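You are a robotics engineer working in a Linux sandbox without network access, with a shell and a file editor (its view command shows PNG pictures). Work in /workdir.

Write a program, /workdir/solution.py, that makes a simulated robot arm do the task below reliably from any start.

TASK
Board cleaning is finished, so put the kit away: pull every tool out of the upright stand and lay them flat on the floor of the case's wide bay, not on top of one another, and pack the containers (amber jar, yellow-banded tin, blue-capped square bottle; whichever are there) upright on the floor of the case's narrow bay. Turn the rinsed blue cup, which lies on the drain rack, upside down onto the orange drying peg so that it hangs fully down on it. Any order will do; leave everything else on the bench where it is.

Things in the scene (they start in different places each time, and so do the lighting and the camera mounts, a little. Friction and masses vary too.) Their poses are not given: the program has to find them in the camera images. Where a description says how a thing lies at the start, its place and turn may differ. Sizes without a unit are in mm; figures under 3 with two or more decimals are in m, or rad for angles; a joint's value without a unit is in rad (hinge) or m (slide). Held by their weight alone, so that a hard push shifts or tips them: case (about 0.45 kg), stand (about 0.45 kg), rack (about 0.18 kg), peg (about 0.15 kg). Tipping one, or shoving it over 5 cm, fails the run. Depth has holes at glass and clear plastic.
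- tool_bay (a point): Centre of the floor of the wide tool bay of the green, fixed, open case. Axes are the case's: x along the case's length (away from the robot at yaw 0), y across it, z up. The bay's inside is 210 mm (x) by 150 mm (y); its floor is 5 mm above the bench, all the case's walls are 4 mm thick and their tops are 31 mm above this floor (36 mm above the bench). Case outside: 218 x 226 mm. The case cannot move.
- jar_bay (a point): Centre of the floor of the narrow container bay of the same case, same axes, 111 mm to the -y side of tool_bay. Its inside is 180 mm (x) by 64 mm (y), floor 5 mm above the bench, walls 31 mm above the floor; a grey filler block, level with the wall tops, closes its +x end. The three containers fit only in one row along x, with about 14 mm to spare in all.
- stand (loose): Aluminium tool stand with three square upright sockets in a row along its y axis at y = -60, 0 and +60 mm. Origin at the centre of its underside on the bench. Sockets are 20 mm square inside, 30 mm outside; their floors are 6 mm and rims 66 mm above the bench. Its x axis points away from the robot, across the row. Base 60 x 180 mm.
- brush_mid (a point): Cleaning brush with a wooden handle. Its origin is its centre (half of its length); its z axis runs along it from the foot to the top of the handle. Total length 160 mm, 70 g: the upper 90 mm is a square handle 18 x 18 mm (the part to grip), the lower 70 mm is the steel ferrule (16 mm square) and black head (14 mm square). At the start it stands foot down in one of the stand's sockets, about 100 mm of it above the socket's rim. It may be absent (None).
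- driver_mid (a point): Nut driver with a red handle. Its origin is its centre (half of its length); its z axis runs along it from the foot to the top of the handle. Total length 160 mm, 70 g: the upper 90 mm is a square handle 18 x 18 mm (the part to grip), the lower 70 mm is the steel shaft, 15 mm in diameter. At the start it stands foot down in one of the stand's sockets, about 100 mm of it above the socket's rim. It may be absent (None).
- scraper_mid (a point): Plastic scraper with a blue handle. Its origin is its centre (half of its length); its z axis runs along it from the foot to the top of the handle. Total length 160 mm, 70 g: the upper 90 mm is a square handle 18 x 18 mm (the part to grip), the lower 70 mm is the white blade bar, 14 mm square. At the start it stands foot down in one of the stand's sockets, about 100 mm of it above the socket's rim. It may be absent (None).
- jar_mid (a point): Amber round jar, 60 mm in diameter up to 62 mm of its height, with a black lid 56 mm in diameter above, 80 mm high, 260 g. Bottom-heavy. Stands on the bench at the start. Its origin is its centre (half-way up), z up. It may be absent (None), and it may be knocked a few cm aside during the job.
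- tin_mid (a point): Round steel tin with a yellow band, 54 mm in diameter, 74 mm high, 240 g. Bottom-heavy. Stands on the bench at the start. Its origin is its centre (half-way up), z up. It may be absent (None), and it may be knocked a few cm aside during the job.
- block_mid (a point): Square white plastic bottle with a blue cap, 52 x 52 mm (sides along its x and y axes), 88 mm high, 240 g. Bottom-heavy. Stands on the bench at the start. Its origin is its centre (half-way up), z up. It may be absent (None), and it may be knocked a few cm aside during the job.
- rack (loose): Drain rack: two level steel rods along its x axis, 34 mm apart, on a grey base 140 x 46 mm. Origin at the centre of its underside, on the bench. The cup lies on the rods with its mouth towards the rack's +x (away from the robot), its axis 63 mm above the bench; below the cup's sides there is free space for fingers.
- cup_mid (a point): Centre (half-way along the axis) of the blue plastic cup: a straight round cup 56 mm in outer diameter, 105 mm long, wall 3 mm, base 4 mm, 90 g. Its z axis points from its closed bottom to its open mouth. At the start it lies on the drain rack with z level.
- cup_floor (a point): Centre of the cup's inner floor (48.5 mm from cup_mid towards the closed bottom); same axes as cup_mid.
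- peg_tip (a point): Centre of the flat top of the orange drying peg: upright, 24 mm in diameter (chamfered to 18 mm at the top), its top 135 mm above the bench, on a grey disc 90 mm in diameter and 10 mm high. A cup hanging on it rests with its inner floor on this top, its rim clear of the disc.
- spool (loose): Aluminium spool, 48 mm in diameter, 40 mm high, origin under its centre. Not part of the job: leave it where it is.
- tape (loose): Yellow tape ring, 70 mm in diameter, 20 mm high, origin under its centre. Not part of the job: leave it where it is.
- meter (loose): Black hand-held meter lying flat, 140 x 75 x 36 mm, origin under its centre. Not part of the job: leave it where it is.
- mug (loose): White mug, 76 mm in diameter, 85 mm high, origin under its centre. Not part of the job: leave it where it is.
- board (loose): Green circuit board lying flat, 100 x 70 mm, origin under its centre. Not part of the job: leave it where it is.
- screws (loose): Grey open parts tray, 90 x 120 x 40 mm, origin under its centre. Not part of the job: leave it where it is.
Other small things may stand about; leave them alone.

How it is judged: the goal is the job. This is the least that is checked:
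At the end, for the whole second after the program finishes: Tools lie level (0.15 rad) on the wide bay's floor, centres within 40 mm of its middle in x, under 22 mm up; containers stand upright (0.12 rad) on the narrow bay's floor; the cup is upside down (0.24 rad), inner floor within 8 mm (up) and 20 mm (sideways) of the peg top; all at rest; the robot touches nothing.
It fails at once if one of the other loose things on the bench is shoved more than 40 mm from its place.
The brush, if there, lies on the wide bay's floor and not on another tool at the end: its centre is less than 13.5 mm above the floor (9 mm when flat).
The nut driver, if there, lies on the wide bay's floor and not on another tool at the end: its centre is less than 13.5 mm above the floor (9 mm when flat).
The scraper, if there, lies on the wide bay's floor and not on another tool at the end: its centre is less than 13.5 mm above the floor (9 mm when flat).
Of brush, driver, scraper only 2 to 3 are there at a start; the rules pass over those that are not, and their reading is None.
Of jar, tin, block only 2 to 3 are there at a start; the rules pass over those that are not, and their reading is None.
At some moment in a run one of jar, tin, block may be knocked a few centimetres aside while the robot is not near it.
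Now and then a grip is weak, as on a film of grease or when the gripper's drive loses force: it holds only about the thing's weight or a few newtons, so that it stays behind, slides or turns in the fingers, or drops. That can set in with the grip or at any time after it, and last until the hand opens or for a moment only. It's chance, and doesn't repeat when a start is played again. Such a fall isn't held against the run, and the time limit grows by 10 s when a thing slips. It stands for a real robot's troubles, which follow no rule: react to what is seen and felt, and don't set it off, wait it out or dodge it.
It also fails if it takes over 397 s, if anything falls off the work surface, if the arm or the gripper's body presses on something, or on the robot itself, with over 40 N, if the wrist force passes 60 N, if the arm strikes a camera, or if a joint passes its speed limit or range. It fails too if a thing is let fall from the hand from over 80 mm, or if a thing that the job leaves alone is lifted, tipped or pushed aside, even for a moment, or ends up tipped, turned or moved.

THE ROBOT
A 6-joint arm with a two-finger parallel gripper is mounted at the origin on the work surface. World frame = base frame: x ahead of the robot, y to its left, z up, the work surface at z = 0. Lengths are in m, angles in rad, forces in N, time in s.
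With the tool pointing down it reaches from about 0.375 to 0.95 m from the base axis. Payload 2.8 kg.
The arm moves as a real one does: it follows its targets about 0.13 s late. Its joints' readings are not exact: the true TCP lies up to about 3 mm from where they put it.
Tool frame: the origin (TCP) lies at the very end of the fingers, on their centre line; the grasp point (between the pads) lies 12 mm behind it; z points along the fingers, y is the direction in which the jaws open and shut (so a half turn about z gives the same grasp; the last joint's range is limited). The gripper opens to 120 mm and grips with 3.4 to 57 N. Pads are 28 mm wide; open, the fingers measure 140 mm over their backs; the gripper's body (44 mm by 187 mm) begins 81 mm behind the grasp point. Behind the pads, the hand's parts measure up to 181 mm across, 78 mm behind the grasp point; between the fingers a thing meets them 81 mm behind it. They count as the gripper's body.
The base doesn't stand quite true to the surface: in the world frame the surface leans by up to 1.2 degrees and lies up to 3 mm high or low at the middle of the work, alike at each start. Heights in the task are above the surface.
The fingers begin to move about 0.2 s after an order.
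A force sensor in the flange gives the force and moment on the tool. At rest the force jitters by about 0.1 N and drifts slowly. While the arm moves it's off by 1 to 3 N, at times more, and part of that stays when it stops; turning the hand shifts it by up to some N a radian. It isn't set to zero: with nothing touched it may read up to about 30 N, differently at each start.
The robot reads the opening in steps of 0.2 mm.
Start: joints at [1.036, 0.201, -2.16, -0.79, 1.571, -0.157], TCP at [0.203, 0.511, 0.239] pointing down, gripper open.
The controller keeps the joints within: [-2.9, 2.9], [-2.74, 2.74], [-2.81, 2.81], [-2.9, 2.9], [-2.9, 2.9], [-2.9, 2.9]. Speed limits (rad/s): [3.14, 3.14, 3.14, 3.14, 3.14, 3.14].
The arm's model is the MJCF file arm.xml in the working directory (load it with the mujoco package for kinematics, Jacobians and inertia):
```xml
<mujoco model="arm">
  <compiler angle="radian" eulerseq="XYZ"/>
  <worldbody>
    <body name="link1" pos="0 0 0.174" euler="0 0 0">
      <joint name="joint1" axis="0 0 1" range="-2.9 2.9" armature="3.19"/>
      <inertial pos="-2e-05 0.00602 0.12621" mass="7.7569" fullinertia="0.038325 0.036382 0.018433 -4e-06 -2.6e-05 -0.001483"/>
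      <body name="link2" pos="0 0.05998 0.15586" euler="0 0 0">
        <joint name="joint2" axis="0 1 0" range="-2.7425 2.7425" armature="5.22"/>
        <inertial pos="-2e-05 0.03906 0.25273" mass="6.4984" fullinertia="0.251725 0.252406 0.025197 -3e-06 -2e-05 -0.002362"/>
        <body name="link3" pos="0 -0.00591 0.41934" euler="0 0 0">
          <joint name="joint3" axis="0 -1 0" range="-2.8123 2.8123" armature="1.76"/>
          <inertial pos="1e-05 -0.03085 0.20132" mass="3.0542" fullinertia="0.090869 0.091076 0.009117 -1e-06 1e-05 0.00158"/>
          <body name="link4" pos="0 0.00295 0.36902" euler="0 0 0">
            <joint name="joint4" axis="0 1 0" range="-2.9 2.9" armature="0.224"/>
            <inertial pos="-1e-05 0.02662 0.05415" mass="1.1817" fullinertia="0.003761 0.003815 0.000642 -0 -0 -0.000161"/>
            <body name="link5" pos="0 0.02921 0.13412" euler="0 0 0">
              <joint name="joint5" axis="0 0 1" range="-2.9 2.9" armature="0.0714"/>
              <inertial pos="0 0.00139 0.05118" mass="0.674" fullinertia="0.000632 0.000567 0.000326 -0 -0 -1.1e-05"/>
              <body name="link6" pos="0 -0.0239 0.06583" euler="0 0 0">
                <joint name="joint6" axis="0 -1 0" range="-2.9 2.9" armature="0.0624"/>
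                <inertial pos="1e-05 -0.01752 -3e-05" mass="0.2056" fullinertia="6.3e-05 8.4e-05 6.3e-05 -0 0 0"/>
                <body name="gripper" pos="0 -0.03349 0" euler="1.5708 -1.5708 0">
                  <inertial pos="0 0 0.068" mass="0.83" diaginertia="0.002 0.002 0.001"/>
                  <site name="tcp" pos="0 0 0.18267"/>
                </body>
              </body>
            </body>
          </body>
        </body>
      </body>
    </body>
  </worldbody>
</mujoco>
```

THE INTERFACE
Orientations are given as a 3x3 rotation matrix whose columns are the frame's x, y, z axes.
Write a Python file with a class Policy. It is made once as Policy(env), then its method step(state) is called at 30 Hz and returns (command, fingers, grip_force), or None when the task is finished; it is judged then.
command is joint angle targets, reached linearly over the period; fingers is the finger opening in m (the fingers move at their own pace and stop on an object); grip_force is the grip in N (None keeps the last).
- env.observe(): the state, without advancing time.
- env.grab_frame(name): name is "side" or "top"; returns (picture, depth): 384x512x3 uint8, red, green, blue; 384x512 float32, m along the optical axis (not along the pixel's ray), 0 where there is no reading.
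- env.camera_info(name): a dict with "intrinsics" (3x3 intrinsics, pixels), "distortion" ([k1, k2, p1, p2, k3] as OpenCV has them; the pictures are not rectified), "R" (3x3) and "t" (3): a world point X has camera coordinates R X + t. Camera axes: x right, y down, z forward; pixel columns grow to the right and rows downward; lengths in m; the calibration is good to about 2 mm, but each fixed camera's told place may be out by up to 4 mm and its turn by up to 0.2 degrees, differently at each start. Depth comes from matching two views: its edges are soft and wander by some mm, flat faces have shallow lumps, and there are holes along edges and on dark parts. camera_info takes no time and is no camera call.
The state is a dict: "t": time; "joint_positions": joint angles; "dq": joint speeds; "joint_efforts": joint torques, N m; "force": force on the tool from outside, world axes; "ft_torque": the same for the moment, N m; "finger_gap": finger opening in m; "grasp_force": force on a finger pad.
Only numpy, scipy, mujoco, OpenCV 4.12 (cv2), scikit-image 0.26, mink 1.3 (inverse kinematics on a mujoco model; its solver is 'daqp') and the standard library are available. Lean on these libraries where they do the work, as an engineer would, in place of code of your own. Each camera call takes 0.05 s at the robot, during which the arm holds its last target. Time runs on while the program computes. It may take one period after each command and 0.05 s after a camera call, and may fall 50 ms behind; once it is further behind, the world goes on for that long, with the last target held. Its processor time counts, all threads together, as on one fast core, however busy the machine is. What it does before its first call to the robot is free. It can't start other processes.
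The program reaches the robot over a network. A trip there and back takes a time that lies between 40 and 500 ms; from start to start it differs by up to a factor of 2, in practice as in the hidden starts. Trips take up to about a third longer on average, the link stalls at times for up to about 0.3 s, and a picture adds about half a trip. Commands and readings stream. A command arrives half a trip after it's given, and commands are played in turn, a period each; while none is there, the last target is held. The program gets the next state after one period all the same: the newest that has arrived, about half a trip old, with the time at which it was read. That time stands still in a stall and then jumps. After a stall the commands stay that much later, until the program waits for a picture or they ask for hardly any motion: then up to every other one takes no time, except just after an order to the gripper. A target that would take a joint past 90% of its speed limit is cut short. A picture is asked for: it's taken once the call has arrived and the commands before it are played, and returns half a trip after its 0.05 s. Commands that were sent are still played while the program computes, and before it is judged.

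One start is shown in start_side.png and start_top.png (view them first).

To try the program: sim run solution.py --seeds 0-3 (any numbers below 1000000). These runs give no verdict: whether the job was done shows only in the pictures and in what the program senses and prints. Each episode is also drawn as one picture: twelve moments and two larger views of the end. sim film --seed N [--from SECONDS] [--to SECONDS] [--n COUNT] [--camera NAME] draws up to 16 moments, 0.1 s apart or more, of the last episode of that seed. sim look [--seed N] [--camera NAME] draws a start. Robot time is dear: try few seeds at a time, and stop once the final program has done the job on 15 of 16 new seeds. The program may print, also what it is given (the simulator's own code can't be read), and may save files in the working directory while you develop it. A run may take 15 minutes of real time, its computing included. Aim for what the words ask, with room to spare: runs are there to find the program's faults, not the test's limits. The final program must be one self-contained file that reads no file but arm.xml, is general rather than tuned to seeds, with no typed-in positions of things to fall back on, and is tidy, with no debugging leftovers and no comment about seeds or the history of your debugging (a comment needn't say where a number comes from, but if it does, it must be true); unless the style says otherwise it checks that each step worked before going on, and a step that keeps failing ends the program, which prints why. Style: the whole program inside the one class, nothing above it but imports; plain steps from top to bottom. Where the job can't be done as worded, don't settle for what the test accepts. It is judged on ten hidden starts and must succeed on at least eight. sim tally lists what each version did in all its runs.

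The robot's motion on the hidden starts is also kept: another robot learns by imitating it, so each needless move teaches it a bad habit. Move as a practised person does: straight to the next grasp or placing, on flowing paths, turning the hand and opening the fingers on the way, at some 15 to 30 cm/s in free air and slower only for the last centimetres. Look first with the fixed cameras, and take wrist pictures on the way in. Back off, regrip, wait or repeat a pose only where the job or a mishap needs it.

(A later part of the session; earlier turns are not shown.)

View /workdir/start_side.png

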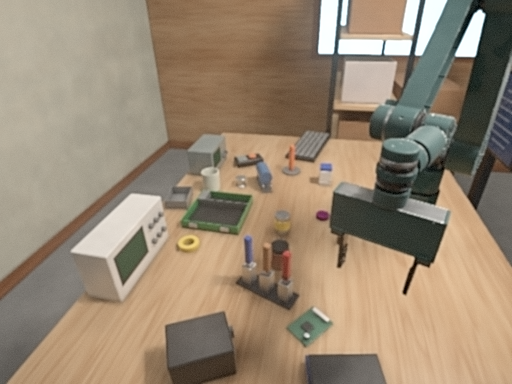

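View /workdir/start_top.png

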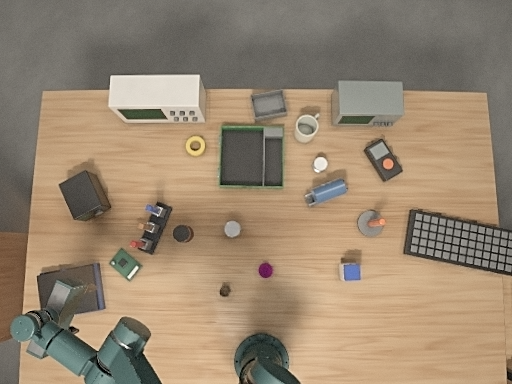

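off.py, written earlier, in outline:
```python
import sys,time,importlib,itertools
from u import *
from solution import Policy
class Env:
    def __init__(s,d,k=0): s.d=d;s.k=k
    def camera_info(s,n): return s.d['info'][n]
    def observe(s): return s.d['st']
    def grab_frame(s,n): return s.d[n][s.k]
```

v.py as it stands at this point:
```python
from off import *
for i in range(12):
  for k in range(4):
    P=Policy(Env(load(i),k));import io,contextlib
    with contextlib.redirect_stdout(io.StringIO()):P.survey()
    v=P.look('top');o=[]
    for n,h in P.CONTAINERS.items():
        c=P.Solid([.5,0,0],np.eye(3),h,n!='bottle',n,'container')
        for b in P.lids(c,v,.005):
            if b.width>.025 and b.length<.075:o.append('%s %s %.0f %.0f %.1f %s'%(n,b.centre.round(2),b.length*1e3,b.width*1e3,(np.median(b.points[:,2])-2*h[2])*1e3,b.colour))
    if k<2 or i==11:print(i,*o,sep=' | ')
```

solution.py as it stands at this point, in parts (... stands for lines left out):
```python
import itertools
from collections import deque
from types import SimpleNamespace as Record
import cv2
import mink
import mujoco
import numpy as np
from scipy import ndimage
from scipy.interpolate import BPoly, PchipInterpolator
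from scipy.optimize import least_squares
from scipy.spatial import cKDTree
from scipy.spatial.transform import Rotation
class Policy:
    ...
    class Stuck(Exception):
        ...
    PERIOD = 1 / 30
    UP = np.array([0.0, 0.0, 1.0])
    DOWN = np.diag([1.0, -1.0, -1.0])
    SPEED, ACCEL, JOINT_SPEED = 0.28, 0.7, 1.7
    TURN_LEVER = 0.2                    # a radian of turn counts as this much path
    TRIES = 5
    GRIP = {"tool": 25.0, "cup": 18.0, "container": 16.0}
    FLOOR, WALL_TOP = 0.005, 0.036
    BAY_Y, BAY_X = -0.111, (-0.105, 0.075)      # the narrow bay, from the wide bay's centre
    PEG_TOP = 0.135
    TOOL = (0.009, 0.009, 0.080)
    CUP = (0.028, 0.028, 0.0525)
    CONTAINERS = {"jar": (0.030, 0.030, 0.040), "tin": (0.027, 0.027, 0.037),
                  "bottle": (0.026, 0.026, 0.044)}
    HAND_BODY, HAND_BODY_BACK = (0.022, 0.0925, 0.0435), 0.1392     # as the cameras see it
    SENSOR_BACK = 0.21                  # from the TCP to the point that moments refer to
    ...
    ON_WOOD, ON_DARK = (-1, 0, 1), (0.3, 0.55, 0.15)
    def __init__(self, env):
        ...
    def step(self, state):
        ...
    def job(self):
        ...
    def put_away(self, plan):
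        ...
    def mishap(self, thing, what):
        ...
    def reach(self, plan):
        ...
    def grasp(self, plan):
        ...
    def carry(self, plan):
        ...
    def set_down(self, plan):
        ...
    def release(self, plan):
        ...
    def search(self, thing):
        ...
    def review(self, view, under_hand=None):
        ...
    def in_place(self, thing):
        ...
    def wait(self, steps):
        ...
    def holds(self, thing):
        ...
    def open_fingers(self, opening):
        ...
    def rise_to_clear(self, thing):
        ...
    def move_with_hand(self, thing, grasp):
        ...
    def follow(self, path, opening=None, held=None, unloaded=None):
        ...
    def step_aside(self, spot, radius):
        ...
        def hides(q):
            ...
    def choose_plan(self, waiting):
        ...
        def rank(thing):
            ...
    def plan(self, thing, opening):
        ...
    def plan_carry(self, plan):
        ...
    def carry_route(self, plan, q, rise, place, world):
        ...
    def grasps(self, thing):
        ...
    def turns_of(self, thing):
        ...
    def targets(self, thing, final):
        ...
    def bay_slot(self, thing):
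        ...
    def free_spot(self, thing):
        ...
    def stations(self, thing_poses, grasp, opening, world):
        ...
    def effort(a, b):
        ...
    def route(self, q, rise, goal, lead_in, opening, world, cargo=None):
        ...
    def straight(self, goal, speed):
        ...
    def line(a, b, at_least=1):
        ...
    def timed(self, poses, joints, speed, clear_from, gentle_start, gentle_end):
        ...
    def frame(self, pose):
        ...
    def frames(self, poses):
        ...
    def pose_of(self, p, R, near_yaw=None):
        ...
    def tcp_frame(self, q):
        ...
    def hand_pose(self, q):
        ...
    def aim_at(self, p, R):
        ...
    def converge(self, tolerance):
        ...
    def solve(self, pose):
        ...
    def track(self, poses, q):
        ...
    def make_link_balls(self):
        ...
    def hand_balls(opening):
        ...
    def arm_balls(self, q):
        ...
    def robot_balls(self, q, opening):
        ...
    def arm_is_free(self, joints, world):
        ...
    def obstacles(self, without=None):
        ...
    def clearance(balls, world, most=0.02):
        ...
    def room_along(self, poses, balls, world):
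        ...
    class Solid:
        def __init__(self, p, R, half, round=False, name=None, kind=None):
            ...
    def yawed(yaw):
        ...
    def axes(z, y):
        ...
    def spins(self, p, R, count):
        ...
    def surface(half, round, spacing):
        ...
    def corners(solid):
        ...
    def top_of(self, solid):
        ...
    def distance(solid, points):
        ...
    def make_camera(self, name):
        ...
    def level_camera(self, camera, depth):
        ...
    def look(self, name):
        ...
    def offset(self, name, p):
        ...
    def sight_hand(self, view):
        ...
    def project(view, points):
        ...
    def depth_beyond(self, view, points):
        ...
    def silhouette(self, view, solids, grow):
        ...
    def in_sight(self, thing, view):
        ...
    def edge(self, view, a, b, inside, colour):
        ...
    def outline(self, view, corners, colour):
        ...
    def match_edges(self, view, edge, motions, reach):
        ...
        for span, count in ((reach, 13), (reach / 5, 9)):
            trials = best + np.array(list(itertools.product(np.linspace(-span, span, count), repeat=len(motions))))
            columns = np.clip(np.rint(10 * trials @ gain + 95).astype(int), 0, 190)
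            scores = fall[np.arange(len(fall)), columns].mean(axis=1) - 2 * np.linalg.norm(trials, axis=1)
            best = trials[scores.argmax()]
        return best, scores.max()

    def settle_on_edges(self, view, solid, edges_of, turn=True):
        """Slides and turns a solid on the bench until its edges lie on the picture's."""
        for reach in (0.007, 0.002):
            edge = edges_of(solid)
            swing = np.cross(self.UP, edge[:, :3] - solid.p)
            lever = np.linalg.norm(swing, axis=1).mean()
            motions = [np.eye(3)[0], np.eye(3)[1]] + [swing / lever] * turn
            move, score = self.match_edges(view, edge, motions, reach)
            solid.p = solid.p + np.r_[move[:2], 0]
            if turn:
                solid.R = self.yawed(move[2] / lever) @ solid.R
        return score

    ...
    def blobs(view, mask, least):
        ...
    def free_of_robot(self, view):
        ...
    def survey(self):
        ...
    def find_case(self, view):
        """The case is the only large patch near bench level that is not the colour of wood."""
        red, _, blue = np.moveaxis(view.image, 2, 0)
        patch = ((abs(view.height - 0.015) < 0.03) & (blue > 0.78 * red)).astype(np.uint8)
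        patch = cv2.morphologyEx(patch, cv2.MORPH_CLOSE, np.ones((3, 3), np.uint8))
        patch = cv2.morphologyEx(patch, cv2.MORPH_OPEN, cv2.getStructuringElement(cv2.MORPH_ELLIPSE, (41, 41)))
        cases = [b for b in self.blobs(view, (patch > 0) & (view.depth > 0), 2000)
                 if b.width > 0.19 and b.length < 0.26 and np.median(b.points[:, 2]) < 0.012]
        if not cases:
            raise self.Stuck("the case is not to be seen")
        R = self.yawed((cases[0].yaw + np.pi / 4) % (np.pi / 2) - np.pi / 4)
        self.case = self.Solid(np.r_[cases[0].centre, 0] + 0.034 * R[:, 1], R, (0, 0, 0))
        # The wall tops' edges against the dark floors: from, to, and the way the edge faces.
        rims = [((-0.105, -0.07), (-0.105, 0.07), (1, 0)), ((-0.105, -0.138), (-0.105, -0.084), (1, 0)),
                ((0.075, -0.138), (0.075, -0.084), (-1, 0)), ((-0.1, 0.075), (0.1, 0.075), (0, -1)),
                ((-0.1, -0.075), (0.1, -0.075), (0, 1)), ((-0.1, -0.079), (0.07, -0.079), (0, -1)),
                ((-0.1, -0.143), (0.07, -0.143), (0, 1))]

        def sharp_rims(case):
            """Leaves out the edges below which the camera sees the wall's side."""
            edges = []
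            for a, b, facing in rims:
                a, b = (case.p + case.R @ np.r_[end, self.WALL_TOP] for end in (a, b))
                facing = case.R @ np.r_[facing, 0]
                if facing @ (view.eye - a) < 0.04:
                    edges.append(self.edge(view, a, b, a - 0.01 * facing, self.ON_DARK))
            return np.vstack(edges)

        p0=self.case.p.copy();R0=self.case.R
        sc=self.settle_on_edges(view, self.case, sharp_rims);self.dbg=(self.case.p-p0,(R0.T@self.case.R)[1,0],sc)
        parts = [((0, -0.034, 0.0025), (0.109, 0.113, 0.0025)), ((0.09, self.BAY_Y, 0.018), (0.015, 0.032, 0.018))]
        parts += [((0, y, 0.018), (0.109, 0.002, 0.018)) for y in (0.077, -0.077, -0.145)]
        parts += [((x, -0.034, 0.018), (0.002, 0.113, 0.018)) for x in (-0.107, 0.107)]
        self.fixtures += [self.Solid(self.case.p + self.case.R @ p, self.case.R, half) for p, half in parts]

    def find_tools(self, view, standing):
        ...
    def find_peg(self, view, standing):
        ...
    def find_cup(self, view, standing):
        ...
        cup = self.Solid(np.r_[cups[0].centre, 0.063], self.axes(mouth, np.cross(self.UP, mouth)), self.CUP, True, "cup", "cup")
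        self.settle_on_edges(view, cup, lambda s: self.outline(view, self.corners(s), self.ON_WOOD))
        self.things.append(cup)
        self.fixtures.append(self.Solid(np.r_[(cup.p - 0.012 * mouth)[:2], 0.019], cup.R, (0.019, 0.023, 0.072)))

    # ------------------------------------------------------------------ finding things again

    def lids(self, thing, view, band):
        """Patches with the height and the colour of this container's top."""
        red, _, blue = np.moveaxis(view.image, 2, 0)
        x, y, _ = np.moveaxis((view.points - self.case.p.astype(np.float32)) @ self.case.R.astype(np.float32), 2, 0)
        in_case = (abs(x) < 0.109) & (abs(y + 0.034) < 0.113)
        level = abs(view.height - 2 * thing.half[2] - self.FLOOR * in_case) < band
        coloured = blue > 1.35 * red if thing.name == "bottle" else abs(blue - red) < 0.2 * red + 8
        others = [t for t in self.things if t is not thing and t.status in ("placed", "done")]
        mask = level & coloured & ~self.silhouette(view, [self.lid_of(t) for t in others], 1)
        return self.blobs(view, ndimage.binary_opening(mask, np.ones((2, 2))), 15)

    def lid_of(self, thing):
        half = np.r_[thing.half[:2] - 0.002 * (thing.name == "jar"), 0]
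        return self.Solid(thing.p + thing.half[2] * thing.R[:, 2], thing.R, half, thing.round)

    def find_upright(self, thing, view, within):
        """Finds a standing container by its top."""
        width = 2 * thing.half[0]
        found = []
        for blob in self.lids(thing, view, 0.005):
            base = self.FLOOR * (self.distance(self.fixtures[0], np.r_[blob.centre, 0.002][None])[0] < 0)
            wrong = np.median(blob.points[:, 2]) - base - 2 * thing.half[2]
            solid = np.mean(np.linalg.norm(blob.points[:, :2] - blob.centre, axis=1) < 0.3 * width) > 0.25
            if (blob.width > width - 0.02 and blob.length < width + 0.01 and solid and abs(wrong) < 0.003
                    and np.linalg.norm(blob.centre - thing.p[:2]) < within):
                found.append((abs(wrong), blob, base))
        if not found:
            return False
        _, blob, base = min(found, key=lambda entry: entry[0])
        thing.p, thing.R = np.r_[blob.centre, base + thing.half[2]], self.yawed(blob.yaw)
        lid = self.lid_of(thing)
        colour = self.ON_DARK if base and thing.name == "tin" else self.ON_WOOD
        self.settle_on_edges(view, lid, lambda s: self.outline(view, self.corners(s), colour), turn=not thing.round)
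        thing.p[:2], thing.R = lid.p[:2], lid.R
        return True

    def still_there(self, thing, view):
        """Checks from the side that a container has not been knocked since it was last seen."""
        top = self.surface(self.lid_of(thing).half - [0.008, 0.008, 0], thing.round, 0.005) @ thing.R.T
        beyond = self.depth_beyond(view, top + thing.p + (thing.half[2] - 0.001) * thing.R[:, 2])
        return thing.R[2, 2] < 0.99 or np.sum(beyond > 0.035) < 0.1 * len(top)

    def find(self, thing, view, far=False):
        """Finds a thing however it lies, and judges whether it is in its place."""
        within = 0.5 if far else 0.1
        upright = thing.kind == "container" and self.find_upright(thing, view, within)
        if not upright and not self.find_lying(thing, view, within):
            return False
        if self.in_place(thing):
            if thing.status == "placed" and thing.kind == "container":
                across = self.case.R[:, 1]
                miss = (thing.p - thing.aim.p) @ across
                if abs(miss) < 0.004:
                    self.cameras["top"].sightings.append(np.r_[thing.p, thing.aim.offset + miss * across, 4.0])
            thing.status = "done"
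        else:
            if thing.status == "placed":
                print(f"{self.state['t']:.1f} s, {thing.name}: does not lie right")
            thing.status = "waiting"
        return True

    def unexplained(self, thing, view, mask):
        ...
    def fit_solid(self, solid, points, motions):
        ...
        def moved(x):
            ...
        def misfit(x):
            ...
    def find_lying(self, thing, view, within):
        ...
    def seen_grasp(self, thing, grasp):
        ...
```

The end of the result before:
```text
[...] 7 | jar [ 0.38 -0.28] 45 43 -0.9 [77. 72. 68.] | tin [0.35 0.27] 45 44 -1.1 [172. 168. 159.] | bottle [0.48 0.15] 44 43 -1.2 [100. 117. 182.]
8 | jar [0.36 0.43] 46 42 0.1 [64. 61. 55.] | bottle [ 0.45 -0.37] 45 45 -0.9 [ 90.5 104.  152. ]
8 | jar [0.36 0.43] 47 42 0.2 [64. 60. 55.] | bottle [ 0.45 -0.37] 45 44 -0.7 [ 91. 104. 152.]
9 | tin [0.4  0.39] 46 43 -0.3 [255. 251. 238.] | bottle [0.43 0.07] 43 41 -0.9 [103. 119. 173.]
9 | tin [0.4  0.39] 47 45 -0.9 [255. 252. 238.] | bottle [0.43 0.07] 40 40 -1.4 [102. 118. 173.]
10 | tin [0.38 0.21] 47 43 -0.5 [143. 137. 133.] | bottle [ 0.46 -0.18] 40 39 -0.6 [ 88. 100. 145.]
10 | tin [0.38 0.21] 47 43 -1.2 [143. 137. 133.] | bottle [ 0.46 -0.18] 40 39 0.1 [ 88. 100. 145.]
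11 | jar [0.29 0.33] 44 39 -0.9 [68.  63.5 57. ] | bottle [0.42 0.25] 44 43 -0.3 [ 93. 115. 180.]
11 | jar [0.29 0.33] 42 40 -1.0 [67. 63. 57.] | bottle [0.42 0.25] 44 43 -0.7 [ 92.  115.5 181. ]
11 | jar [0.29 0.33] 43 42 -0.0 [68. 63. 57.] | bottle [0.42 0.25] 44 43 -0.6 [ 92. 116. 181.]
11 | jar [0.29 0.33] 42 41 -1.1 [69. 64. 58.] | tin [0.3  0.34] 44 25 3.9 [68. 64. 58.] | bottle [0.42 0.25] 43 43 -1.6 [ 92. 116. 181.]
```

```bash
cd /workdir; python - <<'E'
s=open('solution.py').read()
a=s.index('    def lids(self');b=s.index("    def still_there")
s=s[:a]+'''    def lid_of(self, thing):
        half = np.r_[thing.half[:2] - 0.002 * (thing.name == "jar"), 0]
        return self.Solid(thing.p + thing.half[2] * thing.R[:, 2], thing.R, half, thing.round)

    def floor_at(self, points):
        """The height of the bench, or of the case's floor, under the points."""
        x, y, _ = np.moveaxis((points - self.case.p) @ self.case.R, -1, 0)
        return self.FLOOR * ((abs(x) < 0.109) & (abs(y + 0.034) < 0.113))

    def find_upright(self, thing, view, within):
        """Finds a standing container by the height, size and colour of its top."""
        width, height = 2 * thing.half[[0, 2]]
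        mask = abs(view.height - height - 0.002) < 0.008
        mask[mask] = abs(view.height[mask] - self.floor_at(view.points[mask]) - height) < 0.005
        packed = [self.lid_of(t) for t in self.things if t is not thing and t.status in ("placed", "done")]
        mask = ndimage.binary_opening(mask & ~self.silhouette(view, packed, 1), np.ones((3, 3)))
        found = []
        for blob in self.blobs(view, mask, 60):
            centre = blob.points.mean(axis=0)
            wrong = abs(np.median(blob.points[:, 2]) - self.floor_at(centre) - height)
            solid = np.mean(np.linalg.norm(blob.points - centre, axis=1) < 0.25 * width) > 0.15
            blueness = blob.colour[2] / blob.colour[0]
            if (blob.width > width - 0.026 and blob.length < width + 0.012 and solid and wrong < 0.0032
                    and (blueness > 1.2 if thing.name == "bottle" else 0.7 < blueness < 1.2)
                    and np.linalg.norm((centre - thing.p)[:2]) < within):
                found.append((wrong, centre, blob))
        if not found:
            return False
        _, centre, blob = min(found, key=lambda entry: entry[0])
        thing.p, thing.R = np.r_[centre[:2], self.floor_at(centre) + height / 2], self.yawed(blob.yaw)
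        lid = self.lid_of(thing)
        thing.dbg=thing.p.copy(),thing.R,blob.colour

        def rim(solid):
            edge = self.outline(view, self.corners(solid), blob.colour)
            u, v = np.rint(self.project(view, edge[:, :3]) + 2.5 * edge[:, 3:5]).astype(int).T
            contrast = blob.colour - view.image[v, u]
            edge[:, 5:] = contrast / (np.linalg.norm(contrast, axis=1, keepdims=True) + 1)
            return edge

        self.settle_on_edges(view, lid, rim, turn=not thing.round)
        thing.p[:2], thing.R = lid.p[:2], lid.R
        return True

'''+s[b:]
s=s.replace("        p0=self.case.p.copy();R0=self.case.R\n        sc=self.settle_on_edges(view, self.case, sharp_rims);self.dbg=(self.case.p-p0,(R0.T@self.case.R)[1,0],sc)\n","        self.settle_on_edges(view, self.case, sharp_rims, reach=0.014)\n")
s=s.replace("edges_of, turn=True):","edges_of, turn=True, reach=0.007):").replace("for reach in (0.007, 0.002):","for reach in (reach, 0.003):")
open('solution.py','w').write(s)
E
sed -i "s/P.dbg,//" off.py
cat > v.py <<'E'
from off import *
import io,contextlib
np.set_printoptions(precision=1)
for i in range(12):
  r={}
  for k in range(4):
    P=Policy(Env(load(i),k))
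    with contextlib.redirect_stdout(io.StringIO()):P.survey()
    v=P.look('top')
    for t in P.things:
      if t.kind=='container':
        l=P.lid_of(t);P.settle_on_edges(v,l,lambda s:P.outline(v,P.corners(s),P.ON_WOOD),turn=not t.round)
        u=(t.p-v.eye)[:2];u/=np.linalg.norm(u);B=np.array([u,[-u[1],u[0]]])
        r.setdefault(t.name,[]).append(np.r_[B@t.p[:2],B@t.dbg[0][:2],B@l.p[:2]]*1e3)
  for n,a in r.items():
    a=np.array(a);m=a.mean(0);print(i,n,len(a),'depth-adapt',m[2:4]-m[:2],'wood-adapt',m[4:]-m[:2],'sd',a.std(0))
E
python v.py
```

```text
0 jar 4 depth-adapt [-1.8  0. ] wood-adapt [ 0.2 -0.2] sd [0.7 0.3 0.6 0.4 0.6 0.2]
0 bottle 4 depth-adapt [-1.7 -0.7] wood-adapt [0.2 1.2] sd [0.4 0.3 0.9 0.6 0.5 0.5]
1 jar 4 depth-adapt [-2.2  0.5] wood-adapt [-0.8  0.2] sd [1.6 0.5 0.4 0.9 0.7 0.4]
1 tin 4 depth-adapt [ 1.8 -0.4] wood-adapt [2.8 0.1] sd [0.9 1.  1.  1.3 0.7 1. ]
1 bottle 4 depth-adapt [-1.6 -1.2] wood-adapt [ 0.3 -0. ] sd [0.4 0.5 1.  0.3 0.5 0.5]
2 jar 4 depth-adapt [-2.3  0.2] wood-adapt [-1.2 -0.4] sd [0.3 0.3 0.7 0.5 0.5 0.7]
2 bottle 4 depth-adapt [ 0.6 -0.6] wood-adapt [ 0.7 -0.8] sd [0.4 0.2 0.8 0.8 0.5 0.2]
3 jar 4 depth-adapt [-0.8  2.7] wood-adapt [0.6 0.4] sd [0.2 0.1 1.  0.8 0.3 0.3]
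3 tin 4 depth-adapt [-1.4  1.2] wood-adapt [0.8 2. ] sd [0.3 0.2 0.8 0.9 0.7 0.2]
3 bottle 4 depth-adapt [-0.6  0.8] wood-adapt [ 1.1 -1.2] sd [0.2 0.1 0.6 1.3 0.6 0.7]
4 tin 4 depth-adapt [-2.1  1.2] wood-adapt [-0.9  0.6] sd [0.3 0.5 0.7 0.8 0.3 0.3]
4 bottle 4 depth-adapt [-2.4  0.2] wood-adapt [ 1.3 -0.2] sd [0.5 0.5 0.5 0.5 0.6 0.7]
5 tin 4 depth-adapt [-0.7  0. ] wood-adapt [ 0.4 -0.3] sd [0.7 0.5 1.2 1.8 0.7 0.6]
5 bottle 4 depth-adapt [-1.4 -0.3] wood-adapt [-0.5  0.4] sd [0.3 0.6 1.6 0.4 0.5 0.7]
6 jar 4 depth-adapt [-3.   0.5] wood-adapt [-0.2  0. ] sd [0.8 0.4 0.9 1.1 1.1 1. ]
6 tin 4 depth-adapt [-4.5 -1. ] wood-adapt [-1.2 -0.8] sd [0.4 0.3 0.7 0.9 0.6 0.1]
6 bottle 4 depth-adapt [ 2.7 -0.7] wood-adapt [ 0.9 -0.6] sd [0.5 0.2 1.4 0.8 0.3 0.2]
7 jar 4 depth-adapt [-3.9 -1.4] wood-adapt [-0.6  0.4] sd [0.5 0.4 0.7 0.7 0.4 0.5]
7 tin 4 depth-adapt [-0.7  0.2] wood-adapt [ 0.2 -0.1] sd [0.5 0.4 0.8 1.2 0.7 0.1]
7 bottle 4 depth-adapt [ 2.6 -3.4] wood-adapt [ 1.8 -2. ] sd [0.8 1.1 0.9 2.  0.6 1.1]
8 jar 4 depth-adapt [-3.6  0.5] wood-adapt [-0.2  0.8] sd [0.5 0.5 1.  0.6 0.6 0.6]
8 bottle 4 depth-adapt [ 2.5 -0.4] wood-adapt [ 1.4 -0.1] sd [0.6 0.5 0.8 1.1 0.4 0.6]
9 tin 4 depth-adapt [-2.  -0.5] wood-adapt [-1.2 -0.2] sd [0.4 0.4 0.5 0.4 0.4 0.4]
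9 bottle 4 depth-adapt [-0.4  0.8] wood-adapt [0.8 2. ] sd [0.7 1.9 0.3 2.1 0.6 1.8]
10 tin 4 depth-adapt [-1.  -3.4] wood-adapt [ 0.4 -1.4] sd [0.4 0.2 0.6 0.8 0.1 0.3]
10 bottle 4 depth-adapt [1.9 2.4] wood-adapt [-0.5 -0.3] sd [0.3 0.2 1.8 0.5 0.2 0.2]
11 jar 4 depth-adapt [-1.4  0. ] wood-adapt [1.2 0.8] sd [0.4 0.4 0.7 0.6 0.4 0.1]
11 bottle 4 depth-adapt [ 0.5 -1.3] wood-adapt [-0.6  1. ] sd [0.6 0.7 1.2 0.8 0.8 0.8]
```

```bash
cd /workdir; cat > v.py <<'E'
from off import *
import io,contextlib
np.set_printoptions(precision=1)
S={}
for i in range(12):
  r={}
  for k in range(4):
    P=Policy(Env(load(i),k))
    with contextlib.redirect_stdout(io.StringIO()):P.survey()
    v=P.look('top')
    for t in P.things:
      if t.kind=='container':
        u=(t.p-v.eye)[:2];u/=np.linalg.norm(u);B=np.array([u,[-u[1],u[0]]]);o=[]
        for mode in range(3):
          l=P.lid_of(t);col=t.dbg[2]
          for it in range(2):
            e=P.outline(v,P.corners(l),P.ON_WOOD)
            uu,vv=np.rint(P.project(v,e[:,:3])+2.5*e[:,3:5]).astype(int).T;c=col-v.image[vv,uu]
            if mode==1: e[:,5:]=c/(np.linalg.norm(c,axis=1,keepdims=True)+1)
            if mode==2: e[:,5:]=np.outer(np.sign(c@P.ON_DARK),P.ON_DARK)
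            m,sc=P.match_edges(v,e,[np.eye(3)[0],np.eye(3)[1],(e[:,:3]-l.p)/l.half[0]],.003)
            l.p[:2]+=m[:2];l.half[:2]+=m[2]
          o+=[*(B@l.p[:2]),l.half[0]]
        r.setdefault(t.name,[]).append(np.r_[o,B@t.dbg[0][:2]]*1e3)
  for n,a in r.items():
    a=np.array(a);m=a.mean(0);S.setdefault(n,[]).append(np.r_[m[:2]-m[6:8],m[3:5]-m[6:8],m[9:]-m[6:8],m[[2,5,8]],a.std(0)[[0,1,3,4,6,7]]])
for n in S: print(n,'wood-luma, adapt-luma, depth-luma, sizes, sds');print(np.array(S[n]))
E
python v.py
```

```text
jar wood-luma, adapt-luma, depth-luma, sizes, sds
[[ 4.8  0.1 -0.1 -0.1  2.8  0.5 27.2 31.6 31.7  0.9  0.6  0.6  0.5  0.4  0.6]
 [ 1.8 -0.6  0.   0.  -0.2  0.1 27.1 29.6 29.6  0.6  0.4  0.5  0.5  0.5  0.5]
 [ 2.1  0.5  0.   0.   0.2  0.9 27.6 30.  30.   0.5  0.7  0.4  0.5  0.4  0.5]
 [ 5.4 -0.5  0.3  0.2  3.7  2.  27.  31.6 31.8  0.5  0.2  0.2  0.2  0.2  0.2]
 [-0.6  0.7  0.1 -0.1 -3.5  0.9 27.1 27.3 27.4  1.   0.8  0.7  0.6  0.8  0.4]
 [-0.9  0.  -1.6 -0.3 -4.5 -1.5 27.1 28.9 27.7  0.9  0.4  2.   0.2  0.5  0.4]
 [ 1.5  0.4 -0.3  0.  -2.1  0.2 27.3 29.2 29.   1.   0.6  0.6  0.5  0.7  0.6]
 [ 2.7  0.5  0.3 -0.1 -0.4 -0.5 27.1 29.1 29.4  0.4  0.3  0.6  0.5  0.5  0.3]]
bottle wood-luma, adapt-luma, depth-luma, sizes, sds
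[[ 0.6  1.4 -0.   0.2 -1.4 -0.4 25.7 26.2 26.3  0.4  0.3  0.5  0.3  0.5  0.4]
 [-0.  -0.1  0.  -0.  -1.7 -1.3 26.  26.8 26.7  0.5  0.3  0.5  0.4  0.5  0.4]
 [ 0.7 -0.5  0.  -0.   0.6 -0.6 25.8 26.  26.   0.3  0.3  0.2  0.3  0.3  0.3]
 [ 1.1 -1.1  0.1 -0.1 -0.2  0.5 25.5 26.4 26.6  0.6  0.6  0.3  0.1  0.2  0.1]
 [ 1.1 -0.4 -0.1 -0.3 -2.5 -0.  26.  26.4 26.2  0.3  0.8  0.4  0.6  0.4  0.4]
 [ 1.1  0.4  1.7  0.1 -0.1 -0.4 25.7 25.4 26.2  0.4  0.6  0.4  0.5  0.5  0.5]
 [ 0.9 -0.3 -0.1  0.4  2.6 -0.3 25.7 26.  25.8  0.2  0.3  0.4  0.4  0.4  0.4]
 [ 2.2 -2.2  0.4 -0.3  2.9 -3.4 25.6 26.2 26.4  0.6  1.3  0.8  1.2  0.7  1.3]
 [ 1.6 -0.3  0.2  1.4  2.9 -0.6 25.8 27.5 27.   0.5  0.3  0.6  0.7  0.7  1.4]
 [-0.5  4.  -0.8  1.1 -1.5  2.6 25.6 27.  27.6  0.5  1.9  0.6  1.8  1.   1.5]
 [-1.3 -1.3 -2.  -1.5  0.9  1.3 26.  24.8 26.6  0.2  0.1  0.4  0.2  0.8  1. ]
 [-0.9  1.3 -0.7  0.9  0.1 -1.  25.8 25.4 26.3  0.7  0.8  0.7  0.7  0.8  0.8]]
tin wood-luma, adapt-luma, depth-luma, sizes, sds
[[ 1.3  0.3  2.5  0.3  0.6 -0.4 26.1 25.6 26.9  0.7  0.9  0.5  0.9  1.7  1.1]
 [ 1.2  2.3  0.4  1.2 -1.1  1.6 26.1 26.1 26.7  0.6  0.4  0.5  0.4  0.6  0.5]
 [-1.3  0.6 -0.4  0.  -2.5  1.1 26.2 27.  27.2  0.4  0.5  0.4  0.5  0.4  0.5]
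 [ 0.5  0.  -0.   0.  -0.7  0.1 26.5 26.2 26.2  0.9  0.5  0.7  0.5  0.7  0.5]
 [-0.4 -0.8 -0.7  0.1 -3.6 -1.2 26.  25.4 26.1  0.5  0.3  0.5  0.4  1.2  0.4]
 [ 0.2 -0.2  0.1 -0.1 -0.5 -0.3 26.2 26.2 26.2  0.8  0.4  0.5  0.5  0.5  0.4]
 [ 0.3  0.   0.   0.  -2.  -0.6 25.3 26.7 26.7  0.3  0.5  0.4  0.4  0.4  0.4]
 [ 0.3 -1.1 -0.2 -0.6 -0.9 -2.7 26.  26.2 26.4  0.4  0.3  0.2  0.2  0.3  1. ]]
```

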